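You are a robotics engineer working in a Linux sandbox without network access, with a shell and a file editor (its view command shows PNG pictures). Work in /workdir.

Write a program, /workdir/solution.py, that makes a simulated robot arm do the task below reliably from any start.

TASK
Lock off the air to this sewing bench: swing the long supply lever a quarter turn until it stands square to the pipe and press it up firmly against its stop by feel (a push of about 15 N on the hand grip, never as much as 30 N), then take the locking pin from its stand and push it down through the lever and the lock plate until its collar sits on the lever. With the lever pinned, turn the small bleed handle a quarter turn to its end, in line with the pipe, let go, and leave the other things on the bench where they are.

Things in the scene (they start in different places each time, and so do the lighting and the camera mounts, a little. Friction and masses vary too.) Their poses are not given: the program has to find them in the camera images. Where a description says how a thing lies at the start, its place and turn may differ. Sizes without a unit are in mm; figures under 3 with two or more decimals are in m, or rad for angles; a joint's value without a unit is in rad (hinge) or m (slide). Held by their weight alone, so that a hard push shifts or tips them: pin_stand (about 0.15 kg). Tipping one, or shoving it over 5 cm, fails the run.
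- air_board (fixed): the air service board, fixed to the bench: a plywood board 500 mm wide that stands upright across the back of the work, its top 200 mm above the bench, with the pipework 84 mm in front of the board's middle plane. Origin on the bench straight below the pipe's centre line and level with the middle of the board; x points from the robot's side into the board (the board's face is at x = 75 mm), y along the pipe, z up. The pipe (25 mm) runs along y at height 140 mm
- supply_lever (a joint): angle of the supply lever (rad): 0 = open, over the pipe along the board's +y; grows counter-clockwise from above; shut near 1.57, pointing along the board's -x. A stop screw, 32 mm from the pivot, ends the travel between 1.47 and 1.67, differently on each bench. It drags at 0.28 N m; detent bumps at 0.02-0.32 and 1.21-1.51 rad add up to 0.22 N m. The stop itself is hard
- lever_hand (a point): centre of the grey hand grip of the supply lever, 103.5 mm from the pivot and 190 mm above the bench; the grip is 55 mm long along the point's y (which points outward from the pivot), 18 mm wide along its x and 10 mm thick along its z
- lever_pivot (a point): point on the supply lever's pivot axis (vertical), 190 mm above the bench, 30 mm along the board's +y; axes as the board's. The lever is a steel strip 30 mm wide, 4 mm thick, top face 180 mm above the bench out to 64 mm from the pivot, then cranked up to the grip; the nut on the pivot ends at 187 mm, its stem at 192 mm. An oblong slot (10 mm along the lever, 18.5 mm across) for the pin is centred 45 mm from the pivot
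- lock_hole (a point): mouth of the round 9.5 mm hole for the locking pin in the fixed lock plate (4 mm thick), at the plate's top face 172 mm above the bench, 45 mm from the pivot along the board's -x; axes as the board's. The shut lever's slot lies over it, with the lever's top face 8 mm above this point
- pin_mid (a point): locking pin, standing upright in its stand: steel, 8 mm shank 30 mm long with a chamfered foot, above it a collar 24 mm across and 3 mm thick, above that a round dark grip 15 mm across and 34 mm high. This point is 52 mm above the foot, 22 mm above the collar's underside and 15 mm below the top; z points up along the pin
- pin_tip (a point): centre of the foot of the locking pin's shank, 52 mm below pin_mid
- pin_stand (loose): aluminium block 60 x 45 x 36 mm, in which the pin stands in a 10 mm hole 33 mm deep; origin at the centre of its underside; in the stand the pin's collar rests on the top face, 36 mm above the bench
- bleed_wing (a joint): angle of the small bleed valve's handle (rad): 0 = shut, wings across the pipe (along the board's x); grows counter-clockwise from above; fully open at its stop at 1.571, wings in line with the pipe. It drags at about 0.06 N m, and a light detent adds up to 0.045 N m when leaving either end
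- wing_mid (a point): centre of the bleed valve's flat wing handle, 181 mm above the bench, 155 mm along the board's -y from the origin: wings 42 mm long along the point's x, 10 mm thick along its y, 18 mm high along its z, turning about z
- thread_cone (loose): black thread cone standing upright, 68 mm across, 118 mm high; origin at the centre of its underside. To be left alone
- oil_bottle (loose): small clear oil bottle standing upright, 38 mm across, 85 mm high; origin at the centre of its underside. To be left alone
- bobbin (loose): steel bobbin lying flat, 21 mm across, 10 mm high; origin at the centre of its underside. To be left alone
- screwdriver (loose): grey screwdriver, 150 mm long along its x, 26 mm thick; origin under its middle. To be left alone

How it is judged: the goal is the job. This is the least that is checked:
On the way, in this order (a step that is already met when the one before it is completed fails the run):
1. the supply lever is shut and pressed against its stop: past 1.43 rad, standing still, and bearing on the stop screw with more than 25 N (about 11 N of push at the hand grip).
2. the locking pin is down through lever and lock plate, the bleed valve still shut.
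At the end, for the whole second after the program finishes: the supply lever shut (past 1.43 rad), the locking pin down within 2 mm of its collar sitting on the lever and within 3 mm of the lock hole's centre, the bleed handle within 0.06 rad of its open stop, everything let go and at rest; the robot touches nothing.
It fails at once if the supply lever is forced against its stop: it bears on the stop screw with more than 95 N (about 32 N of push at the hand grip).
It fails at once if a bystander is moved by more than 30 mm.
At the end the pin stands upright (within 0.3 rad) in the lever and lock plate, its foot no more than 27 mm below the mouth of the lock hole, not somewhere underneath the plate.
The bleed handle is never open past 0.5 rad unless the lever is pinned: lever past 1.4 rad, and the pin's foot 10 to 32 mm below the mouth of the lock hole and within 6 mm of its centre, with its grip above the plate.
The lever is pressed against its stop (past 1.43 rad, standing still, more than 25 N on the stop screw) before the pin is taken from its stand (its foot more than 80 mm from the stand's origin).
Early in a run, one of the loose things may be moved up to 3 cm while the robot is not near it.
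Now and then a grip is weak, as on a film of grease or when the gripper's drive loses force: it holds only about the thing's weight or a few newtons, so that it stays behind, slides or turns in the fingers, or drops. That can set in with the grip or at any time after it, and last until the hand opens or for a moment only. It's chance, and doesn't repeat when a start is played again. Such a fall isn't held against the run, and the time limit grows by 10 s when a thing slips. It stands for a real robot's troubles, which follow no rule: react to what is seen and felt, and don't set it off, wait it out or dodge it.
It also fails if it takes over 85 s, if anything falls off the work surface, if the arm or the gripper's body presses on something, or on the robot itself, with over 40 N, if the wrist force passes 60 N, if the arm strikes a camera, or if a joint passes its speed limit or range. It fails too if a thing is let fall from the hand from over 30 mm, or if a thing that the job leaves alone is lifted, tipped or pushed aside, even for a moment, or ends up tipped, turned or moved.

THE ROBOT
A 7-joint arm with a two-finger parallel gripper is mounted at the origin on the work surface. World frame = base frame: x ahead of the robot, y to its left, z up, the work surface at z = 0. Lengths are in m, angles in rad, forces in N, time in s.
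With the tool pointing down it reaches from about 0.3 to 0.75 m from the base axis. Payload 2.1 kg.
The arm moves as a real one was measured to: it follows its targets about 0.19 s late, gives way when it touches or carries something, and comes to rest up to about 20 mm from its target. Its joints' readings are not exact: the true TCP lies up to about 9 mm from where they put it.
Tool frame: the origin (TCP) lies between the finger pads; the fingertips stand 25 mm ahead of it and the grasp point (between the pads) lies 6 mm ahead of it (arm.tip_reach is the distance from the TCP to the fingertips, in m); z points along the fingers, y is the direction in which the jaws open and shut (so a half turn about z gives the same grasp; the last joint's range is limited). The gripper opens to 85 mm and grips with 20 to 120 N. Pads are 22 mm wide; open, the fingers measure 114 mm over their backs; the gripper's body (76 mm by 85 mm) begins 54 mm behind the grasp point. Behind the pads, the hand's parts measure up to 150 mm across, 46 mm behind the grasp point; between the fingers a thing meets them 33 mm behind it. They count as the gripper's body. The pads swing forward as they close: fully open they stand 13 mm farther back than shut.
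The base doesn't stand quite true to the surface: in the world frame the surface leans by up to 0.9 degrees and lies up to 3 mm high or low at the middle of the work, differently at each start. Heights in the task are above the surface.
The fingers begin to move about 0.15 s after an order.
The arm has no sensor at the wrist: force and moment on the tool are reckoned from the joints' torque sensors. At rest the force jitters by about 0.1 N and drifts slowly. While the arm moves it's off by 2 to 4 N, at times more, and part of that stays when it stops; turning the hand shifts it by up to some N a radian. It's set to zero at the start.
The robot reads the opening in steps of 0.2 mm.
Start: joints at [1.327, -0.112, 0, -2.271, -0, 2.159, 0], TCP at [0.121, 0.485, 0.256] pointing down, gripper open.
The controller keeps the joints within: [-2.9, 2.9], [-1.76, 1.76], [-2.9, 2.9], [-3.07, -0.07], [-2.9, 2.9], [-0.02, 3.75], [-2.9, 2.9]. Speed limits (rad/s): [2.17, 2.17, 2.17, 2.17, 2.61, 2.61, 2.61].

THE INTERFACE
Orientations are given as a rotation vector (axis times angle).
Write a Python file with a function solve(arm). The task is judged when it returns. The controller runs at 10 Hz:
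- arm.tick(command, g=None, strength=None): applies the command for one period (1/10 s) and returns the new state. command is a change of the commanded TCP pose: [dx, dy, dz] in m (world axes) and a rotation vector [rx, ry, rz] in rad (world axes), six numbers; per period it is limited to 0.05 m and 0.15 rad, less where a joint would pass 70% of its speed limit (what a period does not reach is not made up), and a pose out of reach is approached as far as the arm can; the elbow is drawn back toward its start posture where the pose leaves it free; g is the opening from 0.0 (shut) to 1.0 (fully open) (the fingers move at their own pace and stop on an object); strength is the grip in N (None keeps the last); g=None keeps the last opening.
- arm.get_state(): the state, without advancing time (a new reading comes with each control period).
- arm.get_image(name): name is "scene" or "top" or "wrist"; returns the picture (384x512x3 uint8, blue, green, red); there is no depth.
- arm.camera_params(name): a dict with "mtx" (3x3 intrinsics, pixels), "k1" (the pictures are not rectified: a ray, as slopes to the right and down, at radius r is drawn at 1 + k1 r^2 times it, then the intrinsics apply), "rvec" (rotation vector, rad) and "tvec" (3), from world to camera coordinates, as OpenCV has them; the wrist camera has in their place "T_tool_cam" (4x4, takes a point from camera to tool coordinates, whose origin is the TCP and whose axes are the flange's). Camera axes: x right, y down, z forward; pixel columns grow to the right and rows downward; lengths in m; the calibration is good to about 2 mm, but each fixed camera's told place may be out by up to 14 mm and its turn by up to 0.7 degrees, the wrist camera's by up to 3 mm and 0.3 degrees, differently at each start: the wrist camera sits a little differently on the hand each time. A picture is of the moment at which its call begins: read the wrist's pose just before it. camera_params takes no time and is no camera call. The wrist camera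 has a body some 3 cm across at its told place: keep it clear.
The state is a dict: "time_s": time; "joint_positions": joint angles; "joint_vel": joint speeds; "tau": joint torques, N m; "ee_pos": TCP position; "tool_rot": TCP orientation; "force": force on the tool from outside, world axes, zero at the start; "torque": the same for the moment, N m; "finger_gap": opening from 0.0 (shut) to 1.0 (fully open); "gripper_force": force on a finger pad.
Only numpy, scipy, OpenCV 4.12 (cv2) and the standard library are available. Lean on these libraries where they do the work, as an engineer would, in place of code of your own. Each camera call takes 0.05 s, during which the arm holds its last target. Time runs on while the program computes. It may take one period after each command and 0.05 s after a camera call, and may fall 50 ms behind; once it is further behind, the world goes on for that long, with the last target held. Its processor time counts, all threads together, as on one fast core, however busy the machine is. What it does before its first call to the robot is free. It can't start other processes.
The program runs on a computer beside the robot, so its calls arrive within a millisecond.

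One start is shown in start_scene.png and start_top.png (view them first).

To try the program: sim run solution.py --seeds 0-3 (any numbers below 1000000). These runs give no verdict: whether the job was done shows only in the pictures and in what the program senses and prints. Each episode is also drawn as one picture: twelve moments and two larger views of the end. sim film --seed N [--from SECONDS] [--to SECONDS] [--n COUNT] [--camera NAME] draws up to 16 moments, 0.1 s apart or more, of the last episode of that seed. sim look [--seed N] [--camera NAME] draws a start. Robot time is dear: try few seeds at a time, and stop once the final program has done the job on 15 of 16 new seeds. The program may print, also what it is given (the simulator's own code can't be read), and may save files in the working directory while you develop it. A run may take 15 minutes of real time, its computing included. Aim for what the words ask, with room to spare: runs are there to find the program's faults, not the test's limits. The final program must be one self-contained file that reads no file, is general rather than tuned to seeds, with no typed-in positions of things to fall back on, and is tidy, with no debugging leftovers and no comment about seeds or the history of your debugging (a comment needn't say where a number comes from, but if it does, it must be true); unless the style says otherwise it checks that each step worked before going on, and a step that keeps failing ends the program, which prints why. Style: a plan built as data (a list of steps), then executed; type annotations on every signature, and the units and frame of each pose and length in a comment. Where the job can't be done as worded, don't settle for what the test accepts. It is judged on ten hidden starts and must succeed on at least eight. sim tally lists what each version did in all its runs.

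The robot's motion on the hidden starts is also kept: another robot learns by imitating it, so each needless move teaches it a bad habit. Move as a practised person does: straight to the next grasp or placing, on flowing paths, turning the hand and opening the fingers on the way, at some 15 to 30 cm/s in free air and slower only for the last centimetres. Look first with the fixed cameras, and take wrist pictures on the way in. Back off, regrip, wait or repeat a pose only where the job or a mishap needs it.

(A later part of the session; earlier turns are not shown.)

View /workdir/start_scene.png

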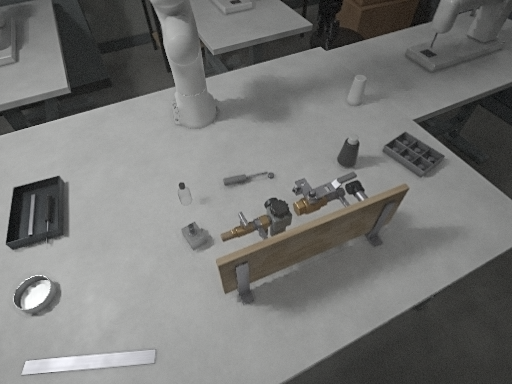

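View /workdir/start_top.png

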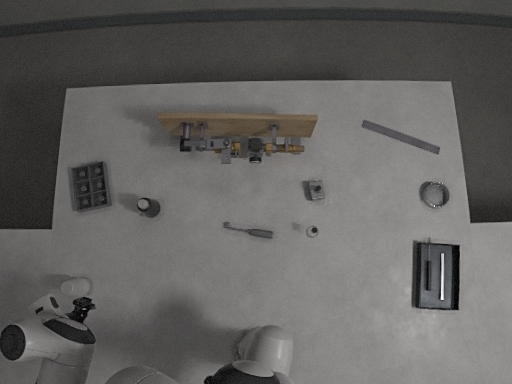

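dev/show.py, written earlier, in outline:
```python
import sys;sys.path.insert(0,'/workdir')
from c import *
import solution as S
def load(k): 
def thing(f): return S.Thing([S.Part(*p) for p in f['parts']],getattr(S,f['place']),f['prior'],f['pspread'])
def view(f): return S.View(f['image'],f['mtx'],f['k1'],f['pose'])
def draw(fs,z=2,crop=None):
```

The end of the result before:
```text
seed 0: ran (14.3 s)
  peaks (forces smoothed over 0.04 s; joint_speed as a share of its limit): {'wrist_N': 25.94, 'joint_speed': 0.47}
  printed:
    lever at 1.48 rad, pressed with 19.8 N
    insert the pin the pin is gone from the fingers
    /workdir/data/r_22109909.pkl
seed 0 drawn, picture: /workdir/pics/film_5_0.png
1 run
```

```bash
cd /workdir/dev; python3 show.py -1 fti
```

View /tmp/a.png

View /workdir/pics/film_5_0.png

```text
0.00 board [ 599.5   77.4  180.     0.     0.  -208.    30.     0. ] 0.97 103 [1.09 2.54 0.1 ]
0.00 board [ 575.8   76.5  180.     0.    -0.  -191.3   30.     0. ] 0.85 127 [0.91 2.05 0.1 ]
0.00 pads [ 1.1 -1.2 -0.7] 0.86 132 [0.11 0.07 0.26]
2.35 board [ 590.1   74.3  180.3    0.5   -0.2 -200.1   30.    -0. ] 0.53 45 [6.63 2.03 7.7 ]
2.35 board [ 604.2   71.8  182.1    0.8   -0.6 -201.8   30.    -0. ] 1.00 35 [6.54 2.02 7.66]
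2.60 board [ 587.1   77.5  179.3    1.1   -0.4 -203.8   27.9   -0. ] 0.23 150 [0.92 1.22 1.45]
2.60 board [ 596.5   71.2  191.4    1.5   -1.4 -198.9   50.1    0. ] 0.89 107 [0.61 0.58 1.56]
2.85 board [ 588.2   76.   176.7    0.6    3.4 -193.    17.4    0. ] 0.31 267 [0.67 0.91 1.09]
2.85 board [ 595.4   70.2  189.9   -3.3   -1.6 -201.6   54.7   -0. ] 0.80 225 [0.32 0.35 0.57]
3.10 board [ 594.9   70.1  189.5   -6.6   -1.  -200.1   54.2    0. ] 0.70 303 [0.23 0.25 0.4 ]
3.10 board [ 594.9   70.1  189.5   -6.6   -1.  -200.1   54.2    0. ] 0.70 303 [0.23 0.25 0.4 ]
3.35 board [ 594.5   70.3  189.    -7.7   -1.  -199.1   54.5    0. ] 0.79 315 [0.21 0.21 0.33]
3.60 board [ 594.2   70.7  188.7   -7.8   -0.5 -198.3   55.2    0. ] 0.78 290 [0.22 0.21 0.3 ]
9.95 stand [520.3 319.4  14.8 140.1] 0.68 118 [0.79 0.56 2.66]
9.95 stand [505.  284.9  15.7 887.3] 0.20 116 [1.23 0.57 4.25]
10.20 stand [520.9 320.4  15.7 131.5] 0.81 119 [0.53 0.21 1.68]
10.45 stand [520.9 320.8  15.8 128.5] 0.74 125 [0.44 0.28 1.31]
10.70 stand [520.2 321.7  15.2 125.1] 0.77 145 [0.36 0.26 1.01]
10.95 stand [519.2 322.7  14.8 122.7] 0.77 168 [0.31 0.21 0.76]
11.20 stand [518.5 323.4  14.9 121.5] 0.82 181 [0.26 0.18 0.56]
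11.45 stand [518.2 323.4  14.4 119.3] 0.66 181 [0.25 0.19 0.56]
12.50 held_pin [-1.   0.  12.2 -3.5 -0.1] 0.52 29 [0.68 0.36 1.31]
0.25 shut_l [120.7 485.1 253.7] [1.327 0.005 0.   ] [ 10.8  -6.1   0.9 -67.5] [-0.3 -0.1  0. ] 0.01 g85.1 0 p0.0
0.35 shut_l [122.9 484.4 253.8] [1.304 0.005 0.   ] [  20.5  -12.2    1.7 -119.5] [-1.7  0.9  0. ] 0.03 g79.4 0 p0.0
0.45 shut_l [130.9 481.1 254.5] [1.247 0.004 0.001] [  29.4  -18.4    2.4 -167.5] [-1.7  0.4 -0.6] 0.05 g66.0 0 p0.0
0.55 shut_l [144.8 474.7 255.7] [1.165 0.003 0.001] [  33.4  -22.1    2.6 -198.4] [-0.2  1.  -0.9] -0.05 g52.5 0 p0.0
0.65 shut_l [163.2 465.2 257.3] [1.065 0.002 0.   ] [  34.2  -23.4    2.5 -218.3] [1.  0.6 0.2] -0.04 g52.1 0 p0.0
0.75 shut_l [183.4 454.1 259.3] [ 0.954  0.002 -0.001] [  33.2  -23.2    2.1 -226.6] [ 1.9 -0.3 -0.4] -0.07 g52.1 0 p0.0
0.85 shut_l [203.7 442.5 261.4] [ 0.836 -0.    -0.   ] [  32.1  -22.4    1.6 -229.3] [ 4.  -1.4 -0.1] -0.12 g52.1 0 p0.0
0.95 shut_l [223.3 430.7 263.2] [ 0.717 -0.001 -0.   ] [  31.7  -21.4    1.2 -230.2] [ 3.3 -2.  -0.4] -0.09 g52.1 0 p0.0
1.05 shut_l [242.2 419.1 265. ] [ 0.598 -0.001 -0.   ] [  32.   -20.6    1.  -230.6] [ 4.6 -2.7 -1.2] -0.17 g52.1 0 p0.0
1.15 shut_l [260.7 407.5 266.3] [ 0.478 -0.002  0.001] [  32.6  -19.8    1.3 -231. ] [ 5.1 -3.7 -0.4] -0.18 g52.1 0 p0.0
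1.25 shut_l [278.8 395.4 266.8] [ 0.358 -0.003  0.001] [  33.7  -18.5    2.3 -231.3] [ 5.3 -5.   0.6] -0.22 g52.1 0 p0.0
1.35 shut_l [296.2 383.  267.6] [ 0.239 -0.003  0.001] [  35.4  -17.1    3.  -231.6] [ 5.2 -5.9 -1.3] -0.24 g52.1 0 p0.0
1.45 shut_l [314.2 372.1 270.1] [ 0.119 -0.002  0.   ] [  36.7  -16.9    2.  -231.9] [ 5.4 -6.5 -1.2] -0.28 g52.1 0 p0.0
1.55 shut_l [332.8 361.7 272.7] [-0.001 -0.003  0.001] [  37.3  -17.4    1.  -232.2] [ 5.9 -6.4 -0.8] -0.34 g52.1 0 p0.0
1.65 shut_l [351.8 351.  274.5] [-0.121 -0.003  0.001] [  37.5  -17.5    0.7 -232.2] [ 6.7 -6.8 -1.9] -0.41 g52.1 0 p0.0
1.75 shut_l [371.  339.6 276. ] [-0.242 -0.004 -0.   ] [  37.4  -16.9    0.8 -231.2] [ 5.  -8.2 -1.6] -0.38 g52.1 0 p0.0
1.85 shut_l [390.4 327.7 277.4] [-0.363 -0.005 -0.002] [  37.2  -15.8    0.9 -230.2] [  6.3 -10.3  -0.6] -0.51 g52.1 0 p0.0
1.95 shut_l [409.8 315.7 278.9] [-0.483 -0.008 -0.003] [  37.   -14.7    1.  -229.8] [ 5.7 -9.9 -1.2] -0.48 g52.1 0 p0.0
2.05 shut_l [428.7 304.2 280.5] [-0.604 -0.009 -0.004] [  37.3  -14.     0.9 -229.5] [  5.4 -12.3  -0.4] -0.57 g52.1 0 p0.0
2.15 shut_l [447.2 293.2 282.1] [-0.724 -0.01  -0.003] [  38.   -13.8    0.8 -229.1] [  3.6 -11.8  -0.3] -0.55 g52.1 0 p0.0
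2.25 shut_l [465.7 282.2 283.7] [-0.844 -0.01  -0.003] [  38.7  -13.7    0.8 -228.9] [  2.9 -13.4  -0. ] -0.59 g52.1 0 p0.0
2.35 shut_l [484.1 271.3 285.3] [-0.964 -0.01  -0.003] [  39.4  -13.5    0.7 -228.6] [  2.9 -14.8  -1.2] -0.67 g52.1 0 p0.0
2.50 shut_l [510.8 255.5 287.3] [-1.128 -0.011 -0.003] [  42.8  -14.7    1.1 -252.7] [  2.4 -14.8  -0.9] -0.63 g52.1 0 p0.0
2.60 shut_l [526.  246.9 288.2] [-1.233 -0.01  -0.004] [  46.7  -16.9    1.8 -267.8] [  0.3 -15.   -1.5] -0.66 g52.1 0 p0.0
2.75 shut_l [552.7 231.4 291. ] [-1.409 -0.011 -0.003] [  44.4  -15.2    0.9 -244. ] [ -0.2 -15.9   0.1] -0.68 g52.1 0 p0.0
2.85 shut_l [569.5 221.3 292.3] [-1.519 -0.011 -0.004] [  35.1   -9.3   -2.5 -181.2] [ -1.3 -16.3  -0.3] -0.71 g52.1 0 p0.0
3.00 shut_l [592.6 208.2 292.1] [-1.651 -0.012 -0.003] [ 19.4  -0.9 -12.  -85.3] [ -1.4 -16.9  -0.2] -0.68 g52.1 0 p0.0
3.10 shut_l [602.3 203.8 287.6] [-1.698 -0.012 -0.003] [ 10.8   2.3 -16.9 -34. ] [ -1.9 -15.9   0.8] -0.69 g52.1 0 p0.0
3.25 shut_l [608.9 200.2 273.5] [-1.722 -0.017 -0.004] [  6.    3.5 -17.5  -0.7] [ -2.5 -16.1   0.3] -0.66 g52.1 0 p0.0
3.35 shut_l [611.6 200.4 264.3] [-1.723 -0.019 -0.003] [  3.8   2.5 -15.9   3.4] [ -2.9 -16.4   0.5] -0.71 g52.1 0 p0.0
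3.50 shut_l [613.9 200.2 249.8] [-1.723 -0.019 -0.004] [  1.8   1.9 -16.2   6.8] [ -2.9 -14.8  -0.1] -0.66 g52.1 0 p0.0
3.60 shut_l [614.9 199.5 241.3] [-1.722 -0.019 -0.003] [  0.7   2.7 -16.9   5.5] [ -3.  -16.6  -0.6] -0.71 g52.1 0 p0.0
3.75 shut_l [614.9 198.9 227.1] [-1.72  -0.018 -0.003] [  0.3   3.6 -13.8   5.1] [ -3.1 -15.2  -1.4] -0.65 g52.1 0 p0.0
3.85 shut_l [614.6 199.1 219. ] [-1.719 -0.017 -0.004] [ 0.4  3.5 -8.   4.9] [ -3.4 -16.4   0.7] -0.70 g52.1 0 p0.0
3.95 shut_l [614.  199.6 212. ] [-1.719 -0.016 -0.005] [ 0.9  3.1 -2.2  4.4] [ -3.5 -15.8  -0.5] -0.69 g52.1 0 p0.0
4.05 shut_l [613.9 200.4 208.3] [-1.718 -0.015 -0.007] [0.9 2.4 1.4 3.6] [ -2.6 -14.6  -0.8] -0.63 g52.1 0 p0.0
4.15 shut_l [613.7 201.1 207.8] [-1.717 -0.013 -0.009] [1.1 1.7 1.9 3.1] [ -2.3 -14.9   0.3] -0.63 g52.1 0 p0.0
4.25 shut_l [613.6 201.2 207.7] [-1.717 -0.01  -0.01 ] [1.2 1.6 1.9 3.3] [ -1.8 -15.4   0.1] -0.62 g46.2 0 p0.0
4.35 shut_l [613.7 201.5 207.6] [-1.717 -0.009 -0.011] [1.1 1.3 2.1 3.3] [ -2.7 -16.   -1.5] -0.65 g31.5 0 p0.0
4.45 shut_l [614.2 202.  207.6] [-1.716 -0.007 -0.009] [0.6 0.8 2.1 2.1] [ -4.2 -16.4   0.7] -0.57 g17.4 32 p0.0
4.55 shut_l [614.1 202.  207.6] [-1.713 -0.008 -0.009] [ 0.7  0.8  2.1 -0.4] [ -1.6 -16.4   0.5] -0.67 g17.4 32 p0.0
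4.65  [614.1 202.  207.6] [-1.713 -0.007 -0.009] [-2.3  1.   2.1 28. ] [ -1.8 -16.4   0.2] -0.69 g17.4 32 p0.0
4.75  [614.2 202.1 207.6] [-1.708 -0.007 -0.008] [-8.3  1.1  2.  79.9] [ -2.4 -16.9   0.1] -0.92 g17.4 32 p0.0
4.85  [612.3 202.4 207.7] [-1.682 -0.01  -0.007] [-15.3   0.5   2.  140.6] [ -2.7 -17.1   0.2] -1.17 g17.4 32 p0.0
4.95  [607.1 203.  207.7] [-1.626 -0.013 -0.008] [-21.8  -1.1   2.  200. ] [ -2.6 -16.8   0.5] -1.23 g17.4 33 p0.0
5.05  [598.6 203.3 207.6] [-1.54  -0.012 -0.011] [-24.8  -3.7   2.1 229. ] [ -2.7 -16.2   0.5] -1.18 g17.4 33 p0.0
5.15  [588.  202.6 207.5] [-1.435 -0.009 -0.014] [-25.5  -6.7   2.2 238.6] [ -3.2 -15.5   1.1] -1.15 g17.4 33 p0.0
5.25  [577.1 200.6 207.4] [-1.324 -0.006 -0.014] [-25.3  -9.7   2.3 242.3] [ -1.6 -16.5  -0.2] -1.21 g17.4 33 p0.0
5.35  [566.  197.3 207.3] [-1.209 -0.003 -0.014] [-24.3 -12.6   2.4 242.5] [  0.2 -14.4   0.6] -1.11 g17.4 32 p0.0
5.45  [555.2 192.7 207.3] [-1.093 -0.001 -0.013] [-22.8 -15.2   2.6 241.2] [  0.7 -12.6  -0.4] -1.02 g17.4 32 p0.0
5.55  [545.  186.8 207.2] [-0.976  0.001 -0.012] [-21.  -17.5   2.7 239.3] [  1.9 -11.1  -0.1] -0.93 g17.4 32 p0.0
5.65  [535.5 179.7 207.1] [-0.859  0.002 -0.01 ] [-18.4 -18.6   2.9 225.9] [  2.2 -11.8  -1. ] -0.93 g17.4 31 p0.0
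5.75  [527.3 171.8 206.9] [-0.745  0.003 -0.008] [-15.6 -18.5   3.1 205.3] [ 3.8 -9.8 -1.6] -0.77 g17.4 31 p0.0
5.85  [520.4 163.8 206.8] [-0.641  0.003 -0.005] [-12.9 -17.7   3.2 182.1] [ 4.9 -9.2 -2.8] -0.70 g17.4 31 p0.0
5.95  [515.  155.9 206.7] [-0.547  0.003 -0.003] [ -9.9 -14.9   3.4 142.2] [ 6.5 -8.9 -2.8] -0.62 g17.4 31 p0.0
6.05  [511.1 149.1 206.7] [-0.472  0.003 -0.003] [ -7.6 -11.4   3.4  97.8] [ 8.1 -7.3 -4.8] -0.51 g17.4 31 p2.0
6.15  [508.6 143.7 206.6] [-0.417  0.006 -0.003] [-5.7 -7.9  3.5 57.1] [10.  -5.3 -3.6] -0.33 g17.4 31 p2.0
6.25  [507.1 140.3 206.6] [-0.382  0.006 -0.003] [-4.3 -4.5  3.6 17.9] [ 9.5 -5.5 -4.7] -0.20 g17.4 31 p2.0
6.35  [506.7 139.3 206.6] [-0.374  0.004 -0.002] [-3.9 -3.6  3.6  5.1] [ 9.7 -4.2 -4.4] -0.14 g17.4 31 p2.0
6.45  [506.7 139.3 206.6] [-0.373  0.003 -0.002] [-4.  -3.9  3.6  4.2] [10.3 -4.7 -4.3] -0.18 g17.4 31 p2.0
6.55  [506.7 139.2 206.6] [-0.372  0.003 -0.002] [-4.1 -4.1  3.6  2.4] [10.2 -5.  -3.9] -0.18 g17.4 31 p4.0
6.65  [506.4 138.3 206.5] [-0.368  0.004 -0.002] [-4.  -3.6  3.6 -1.3] [ 9.7 -2.8 -3.7] -0.03 g17.4 31 p6.0
6.75  [505.9 137.  206.5] [-0.365  0.004 -0.002] [-3.7 -2.8  3.7 -3.7] [10.2 -0.5 -4.5] 0.24 g17.4 34 p6.0
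6.85  [505.7 136.6 206.5] [-0.363  0.004 -0.002] [-3.7 -3.   3.7 -5.8] [11.3 -0.6 -5.3] 0.29 g17.4 35 p6.0
6.95  [505.7 136.4 206.5] [-0.362  0.004 -0.002] [-3.9 -3.5  3.7 -6.5] [ 9.6  0.2 -4.1] 0.32 g17.4 35 p8.0
7.05  [505.4 135.4 206.4] [-0.359  0.005 -0.002] [-3.8 -3.2  3.7 -9. ] [ 9.3  1.  -3.7] 0.40 g17.4 37 p10.0
7.15  [504.8 133.5 206.4] [-0.353  0.005 -0.002] [ -3.4  -2.    3.8 -11.4] [11.   3.4 -3.2] 0.67 g17.4 43 p10.0
7.25  [504.5 132.7 206.4] [-0.349  0.005 -0.002] [-3.4 -2.2  3.8 -6.9] [13.2  4.3 -5.6] 0.69 g17.4 44 p10.0
7.35  [504.5 132.7 206.4] [-0.347  0.005 -0.002] [-3.7 -3.1  3.8  0.4] [12.5  4.  -4.7] 0.62 g17.4 44 p10.0
7.45  [504.3 131.9 206.4] [-0.336  0.006 -0.002] [-3.8 -3.3  3.8 -0.5] [11.2  3.1 -4.2] 0.57 g17.4 42 p12.0
7.55  [503.7 129.8 206.3] [-0.322  0.006 -0.003] [-3.5 -2.1  3.9 -5.7] [11.7 10.2 -4.7] 0.71 g17.4 45 p12.0
7.65  [503.6 129.7 206.3] [-0.317  0.006 -0.002] [-3.7 -3.   3.9 -1.2] [13.   8.4 -5.5] 0.60 g17.4 43 p12.0
7.75  [503.6 129.7 206.3] [-0.313  0.006 -0.002] [-3.9 -3.7  3.9  3.1] [13.   9.4 -5.3] 0.51 g17.4 42 p14.0
7.85  [503.6 129.2 206.3] [-0.301  0.006 -0.001] [-4.  -4.   4.  -1.4] [12.4 12.7 -3.9] 0.33 g17.4 38 p16.0
7.95  [503.5 128.8 206.2] [-0.295  0.007  0.001] [-4.1 -4.3  4.  -0.7] [12.5 15.4 -4.5] 0.23 g17.4 37 p16.7
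8.05  [503.5 128.8 206.2] [-0.295  0.008  0.001] [-4.1 -4.5  4.   1.7] [12.8 15.9 -4.3] 0.23 g17.4 37 p16.4
8.15  [503.5 128.7 206.2] [-0.292  0.007  0.002] [-4.2 -4.7  4.   1.6] [12.3 15.7 -3.9] 0.17 g17.4 36 p16.0
8.25  [503.4 128.7 206.2] [-0.287  0.007  0.003] [-4.2 -4.9  4.  -1.6] [11.8 14.8 -3.7] 0.09 g17.4 35 p15.5
8.35  [503.4 128.7 206.2] [-0.286  0.008  0.004] [-4.2 -5.   4.  -1.1] [12.1 14.3 -3.7] 0.08 g17.4 34 p15.0
8.45  [503.4 128.9 206.2] [-0.286  0.007  0.004] [-3.8 -3.7  4.  -1.2] [12.3 11.9 -3.6] 0.10 g17.4 34 p9.0
8.55  [503.5 129.5 206.3] [-0.284  0.007  0.005] [-3.5 -2.8  3.9 -3. ] [12.8  3.4 -4.9] 0.07 g17.4 33 p3.7
8.65  [503.6 130.1 206.4] [-0.283  0.006  0.005] [-3.2 -1.9  3.8 -4.5] [13.  -3.7 -5.8] 0.01 g17.4 31 p0.0
8.75 shut_l [503.6 130.4 206.5] [-0.277  0.003  0.001] [ -2.8  -0.8   3.7 -10.1] [13.3 -7.2 -6.1] -0.22 g16.9 44 p0.0
8.85 shut_l [503.4 130.6 206.6] [-0.276  0.003  0.   ] [ -2.6  -0.9   3.6 -11.2] [ 5.1 -8.9 -1. ] -0.45 g23.0 0 p0.0
8.95 shut_l [503.7 130.6 208.3] [-0.279 -0.     0.002] [-2.9 -1.   1.9 -8. ] [  4.7 -10.1  -0.4] -0.45 g37.8 0 p0.0
9.05 take_p [504.2 130.6 210.3] [-0.28  -0.003  0.004] [-3.4 -0.9  3.5 -7.1] [  4.9 -10.2  -1.3] -0.46 g39.9 0 p0.0
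9.15 take_p [503.9 130.7 212. ] [-0.28  -0.004  0.005] [-3.1 -1.   9.2 -7.2] [ 6.  -9.1 -0.9] -0.45 g39.9 0 p0.0
9.25 take_p [502.4 130.9 214.6] [-0.282 -0.002  0.004] [-1.6 -1.3 15.7 -5.7] [ 5.9 -9.6 -0.7] -0.48 g39.9 0 p0.0
9.35 take_p [501.2 131.  220.3] [-0.283 -0.     0.003] [ 0.3  5.  18.1 -1.6] [ 7.  -9.6 -2.2] -0.52 g39.9 0 p0.0
9.45 take_p [501.6 133.1 229.4] [-0.282 -0.     0.003] [ 1.1 15.7 12.4  3.5] [  6.  -10.5  -0.6] -0.48 g44.5 0 p0.0
9.55 take_p [502.6 139.8 238.4] [-0.28  -0.003  0.004] [ 2.  28.2  2.1 10.9] [  4.9 -10.3   0. ] -0.43 g44.9 0 p0.0
9.65 take_p [503.4 151.8 243.9] [-0.276 -0.007  0.006] [ 3.8 41.8 -7.4 19.6] [  5.1 -12.1   0.5] -0.49 g44.9 0 p0.0
9.75 take_p [503.3 170.2 244.6] [-0.269 -0.01   0.009] [  6.3  48.8 -12.3  24.9] [  5.5 -11.7   0.1] -0.49 g44.9 0 p0.0
9.85 take_p [502.6 194.5 241.4] [-0.259 -0.008  0.009] [  9.6  50.2 -13.2  26.7] [  6.  -10.1   0.3] -0.51 g44.9 0 p0.0
9.95 take_p [503.1 221.  236.4] [-0.245 -0.007  0.007] [ 11.6  49.2 -12.3  24.4] [  5.8 -10.   -0.5] -0.50 g44.9 0 p0.0
10.10 take_p [505.6 259.  228.3] [-0.224 -0.008  0.002] [12.4 40.8 -8.8 16.9] [ 6.4 -8.2  1. ] -0.46 g44.9 0 p0.0
10.20 take_p [508.3 280.  224. ] [-0.213 -0.008  0.004] [ 11.   32.1 -10.8  11.6] [ 5.1 -9.4 -1.7] -0.42 g44.9 0 p0.0
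10.35 take_p [512.4 306.9 217.5] [-0.2   -0.007  0.005] [  8.   12.6 -22.3   1.9] [ 5.9 -8.2  0.5] -0.42 g44.9 0 p0.0
10.45 take_p [513.8 315.7 209.5] [-0.197 -0.004  0.002] [  6.6   3.9 -30.2  -1.8] [ 6.  -6.9  0.6] -0.41 g44.9 0 p0.0
10.60 take_p [516.6 320.2 188.3] [-0.196 -0.004  0.003] [  4.1  -0.1 -38.6  -2.1] [ 6.1 -9.   0.3] -0.43 g44.9 0 p0.0
10.70 take_p [518.6 320.2 171.4] [-0.196 -0.005  0.004] [  2.2   0.2 -35.   -2.6] [ 6.3 -8.4  1.8] -0.41 g44.9 0 p0.0
10.85 take_p [519.1 318.9 142.5] [-0.197 -0.002  0.003] [  1.7   1.9 -27.8  -1.5] [ 5.7 -8.4 -1. ] -0.42 g44.9 0 p0.0
10.95 take_p [519.1 319.2 127.1] [-0.198 -0.001  0.002] [  1.6   1.9 -21.4  -0.1] [ 7.2 -8.9 -0.7] -0.48 g44.9 0 p0.0
11.10 take_p [518.1 320.5 107.6] [-0.198  0.001  0.002] [  2.    1.4 -18.3  -0.2] [ 5.5 -9.8 -1.4] -0.42 g44.9 0 p0.0
11.20 take_p [518.  321.7  98.5] [-0.198  0.001  0.002] [  1.7   0.5 -15.3  -0.5] [ 5.5 -8.3 -0.8] -0.40 g44.9 0 p0.0
11.35 take_p [518.1 322.1  85.8] [-0.198  0.001  0.003] [ 0.8  0.9 -9.  -0.5] [ 5.1 -7.7 -0.7] -0.36 g44.9 0 p0.0
11.45 take_p [518.1 322.   79.9] [-0.198  0.002  0.002] [ 0.6  1.2 -3.1 -0. ] [ 6.3 -9.1 -0.8] -0.44 g44.9 0 p0.0
11.60 take_p [517.4 322.5  75.1] [-0.198  0.002  0.001] [ 1.   0.9  1.6 -0.1] [ 5.8 -8.6 -0.2] -0.42 g44.9 0 p0.0
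11.70 take_p [517.4 323.4  75.4] [-0.197  0.001  0.001] [ 0.9  0.   1.2 -0.9] [ 6.3 -8.9 -0.2] -0.45 g44.9 0 p0.0
11.80 take_p [518.  324.1  76. ] [-0.197 -0.     0.002] [ 0.3 -0.8  0.4 -1.5] [ 6.9 -8.6 -0.4] -0.45 g39.1 0 p0.0
11.90 take_p [518.1 323.9  76. ] [-0.197 -0.001  0.002] [ 0.1 -0.5  0.4 -1.1] [ 7.3 -9.  -0.8] -0.47 g24.3 0 p0.0
12.00 take_p [518.5 323.6  76.4] [-0.198 -0.001  0.002] [-0.3 -0.2  0.  -0.5] [ 6.7 -9.3 -1.1] -0.46 g13.2 58 p0.0
12.10 take_p [518.6 323.3  76.4] [-0.198 -0.002  0.001] [-0.4  0.1  0.  -0.3] [ 6.4 -8.8 -1.3] -0.45 g13.2 58 p0.0
12.20 insert [518.6 323.3  76.4] [-0.197 -0.002  0.001] [-0.4  0.   2.8 -0.8] [ 6.3 -8.7 -0.9] -0.46 g13.2 58 p0.0
12.30 insert [518.6 323.4  76.4] [-0.197 -0.003 -0.   ] [-0.4 -0.1  8.3 -1.3] [ 5.4 -8.3 -1.7] -0.41 g14.8 4 p0.0
12.40 insert [518.9 323.4  78. ] [-0.197 -0.004  0.   ] [-0.7 -0.1 12.9 -1.1] [ 5.1 -8.7 -1.8] -0.40 g14.8 3 p0.0
12.50 insert [519.  323.1  82.3] [-0.198 -0.004  0.   ] [-0.8  0.2 21.3 -0. ] [ 7.5 -8.3 -1.3] -0.49 g14.8 3 p0.0
12.65 insert [518.8 322.8  94.9] [-0.199 -0.004 -0.   ] [-0.6  0.6 37.   0.5] [ 6.7 -8.4 -1.4] -0.45 g14.8 2 p0.0
12.75 insert [518.3 322.1 108. ] [-0.199 -0.002 -0.002] [-0.1  1.3 47.   0.3] [ 5.2 -8.3 -1.6] -0.40 g13.9 2 p0.0
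12.85 insert [519.5 322.1 129. ] [-0.199 -0.    -0.005] [-1.3  1.2 52.1  0.4] [ 5.5 -8.7 -1.4] -0.40 g0.4 0 p0.0
12.95 insert [521.8 322.9 155.6] [-0.199 -0.001 -0.006] [-3.6  0.4 49.8  1. ] [ 6.6 -9.5 -1.1] -0.46 g0.0 0 p0.0
```

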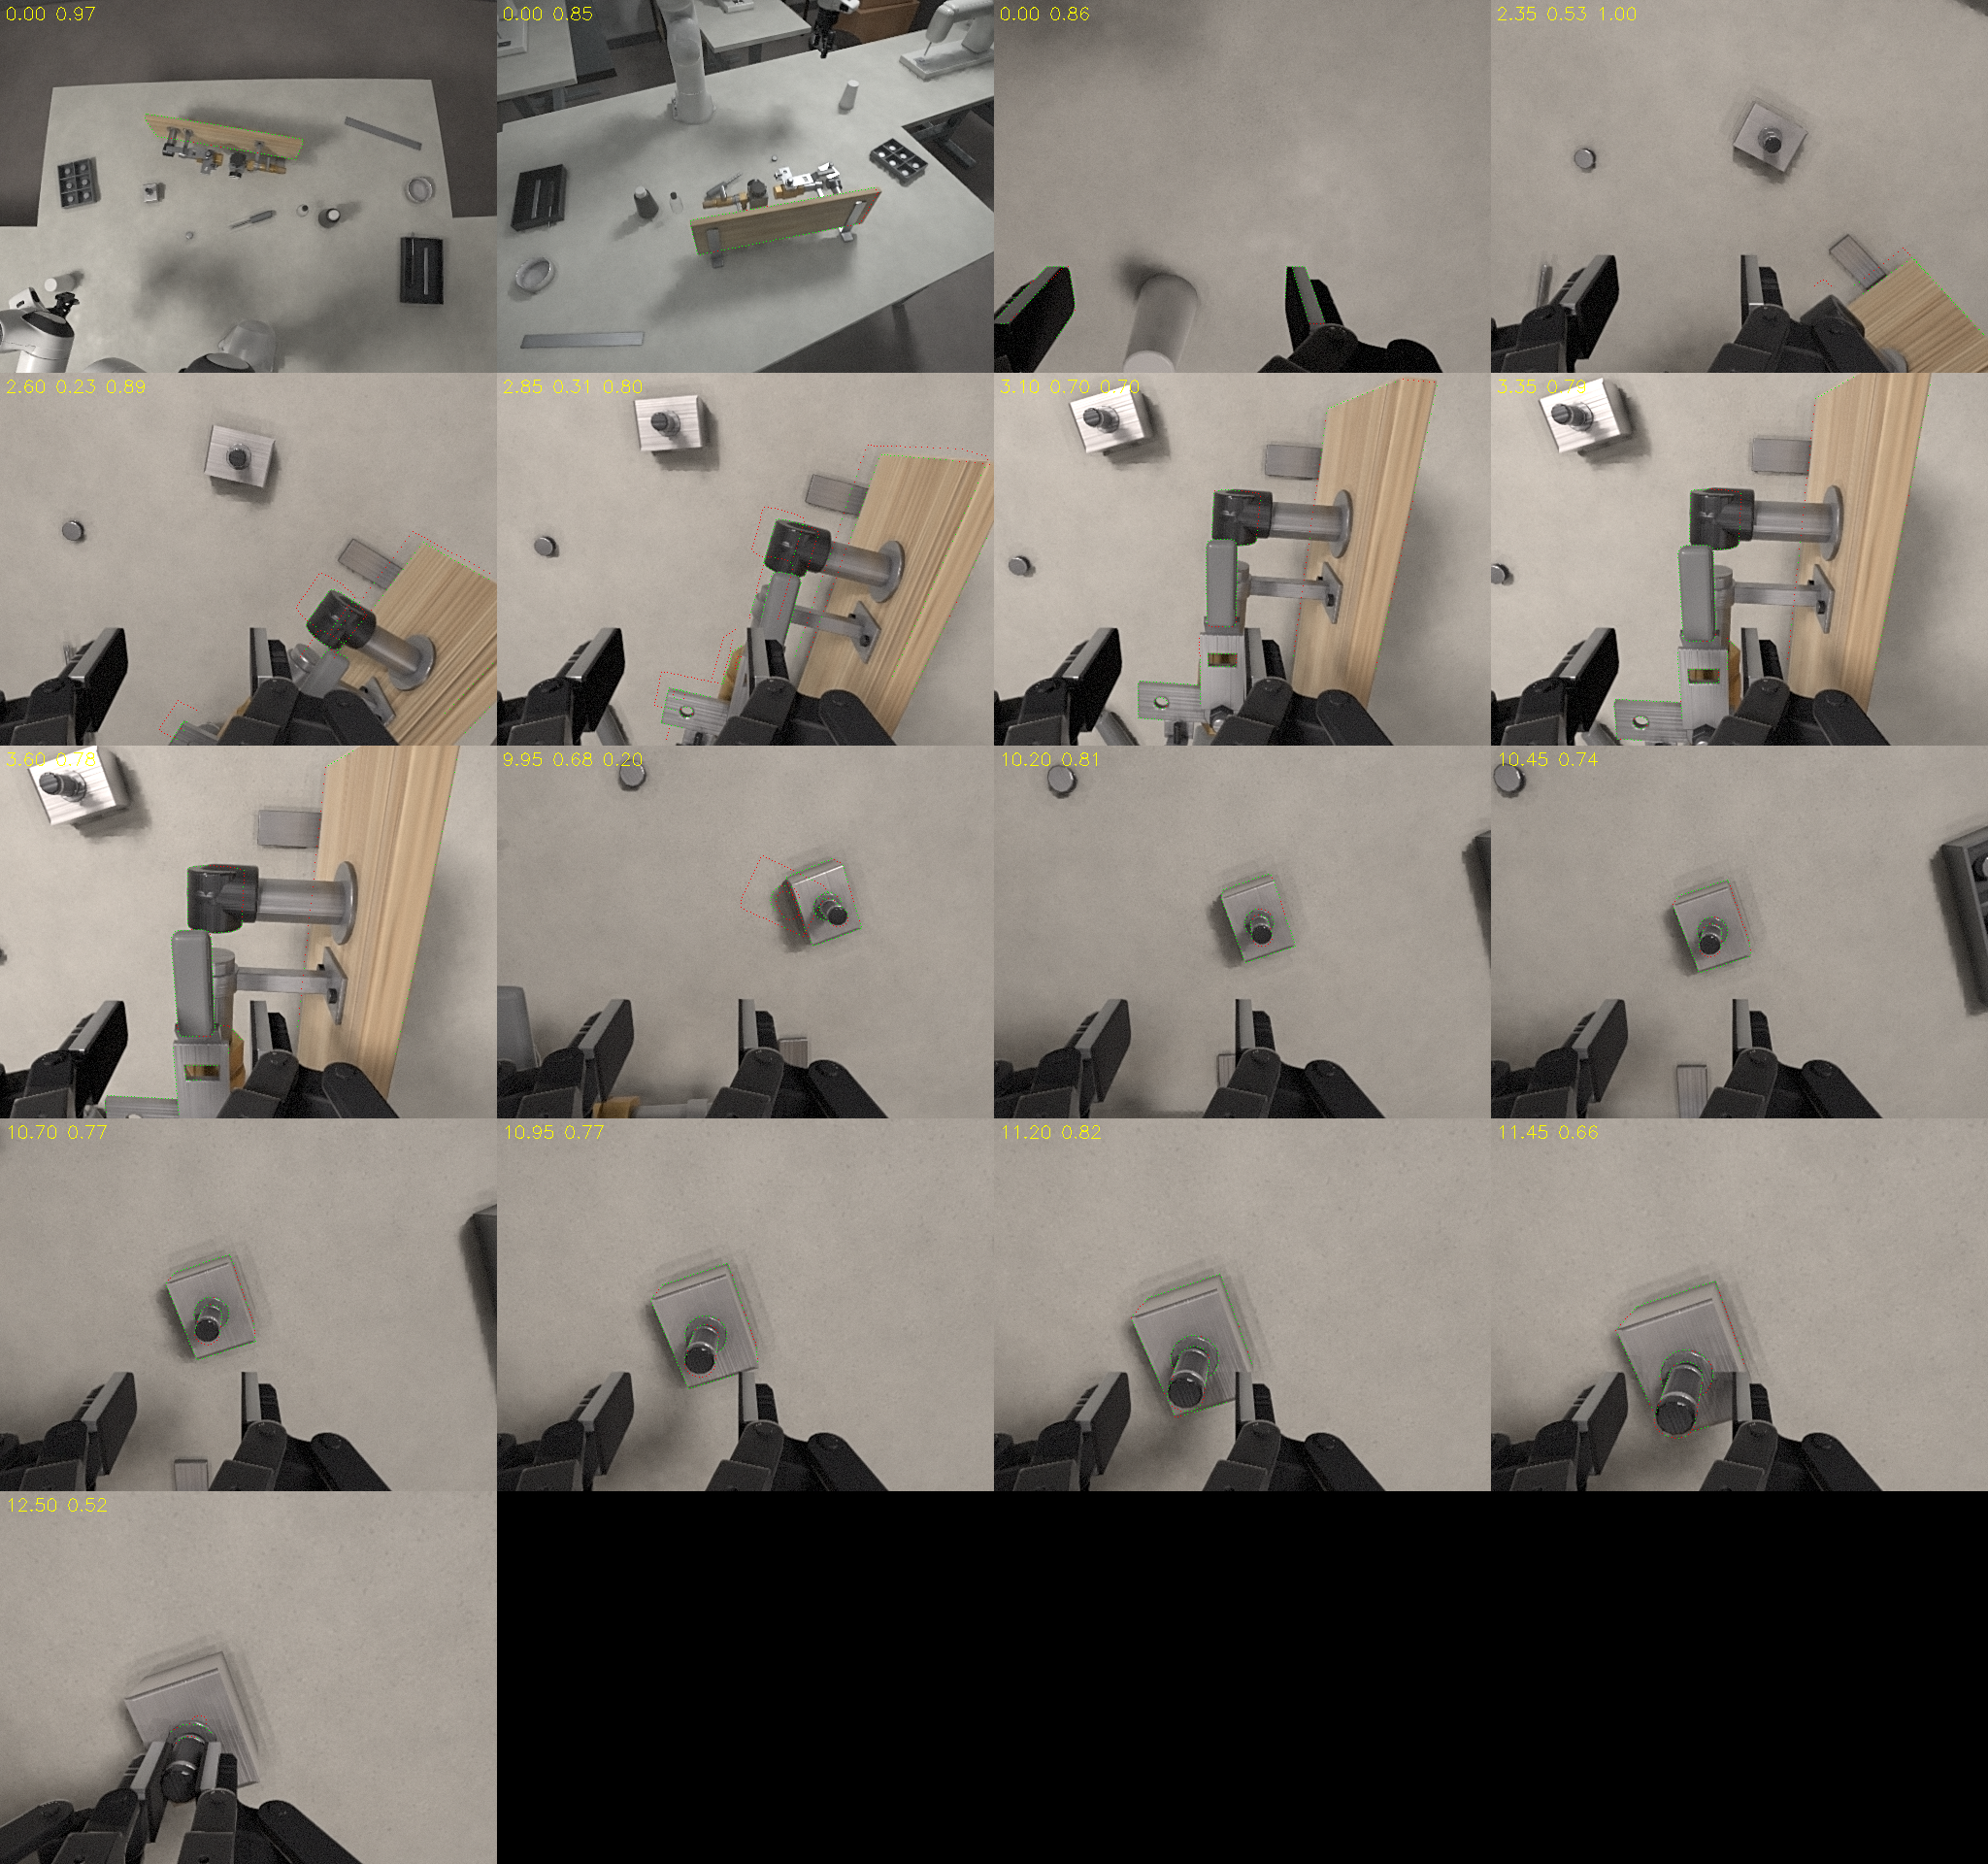

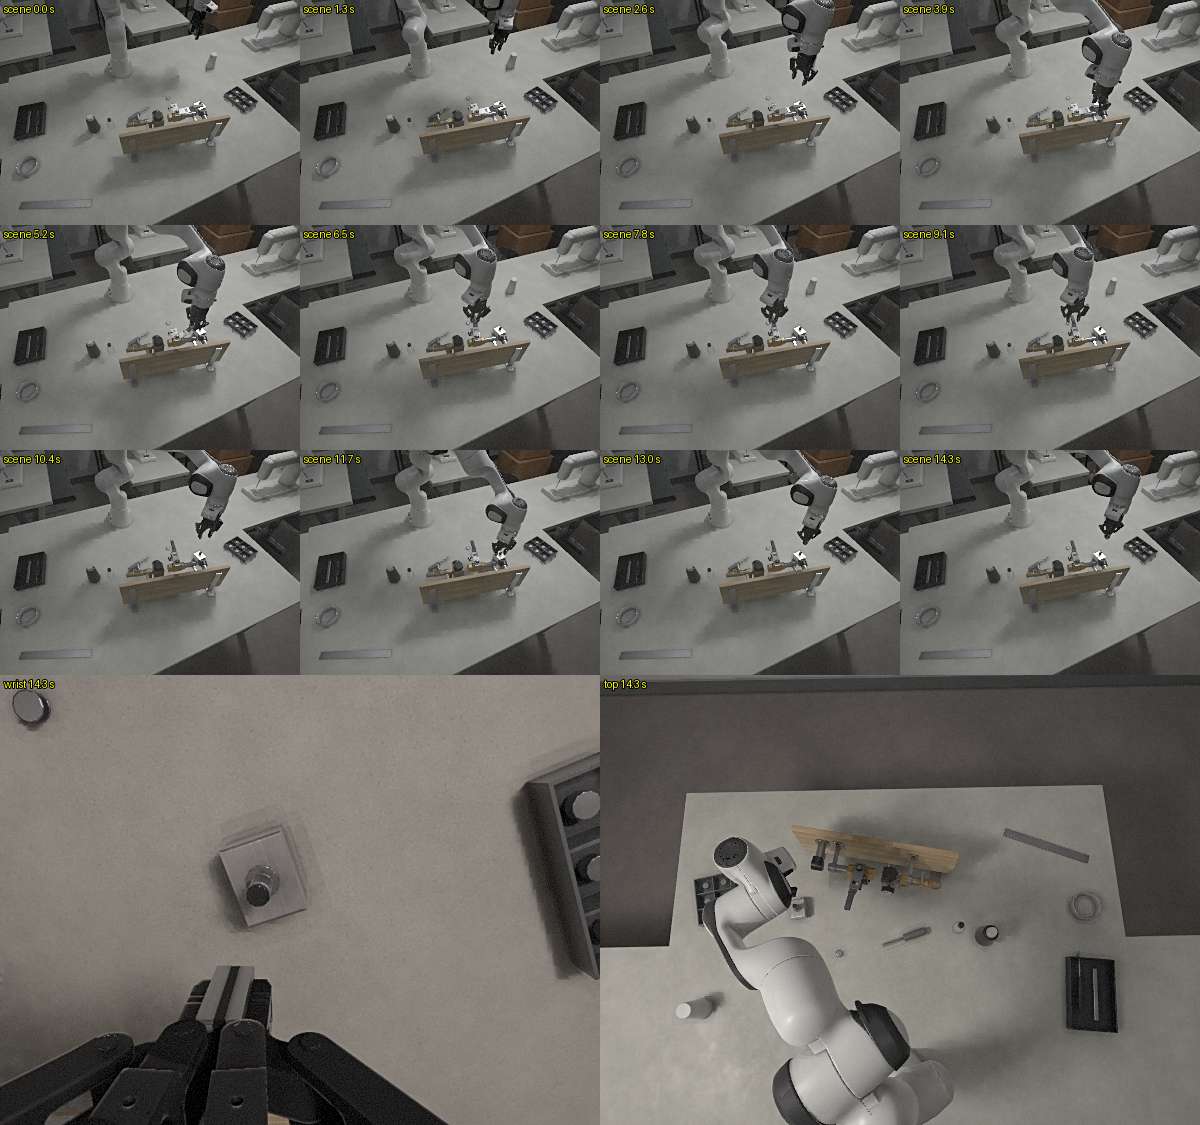

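```bash
cd /workdir/dev; cat > t14.py <<'E'
from show import *
d=load('-1');F=[f for f in d['fits'] if f['t']>11.1]
mont([draw([f],6,(130,200,280,345)) for f in F]+[cv2.resize(cv2.convertScaleAbs(F[1]['image'][200:345,130:280],alpha=1.5),None,fx=6,fy=6,interpolation=cv2.INTER_CUBIC)],2)
E
python3 t14.py
```

View /tmp/a.png

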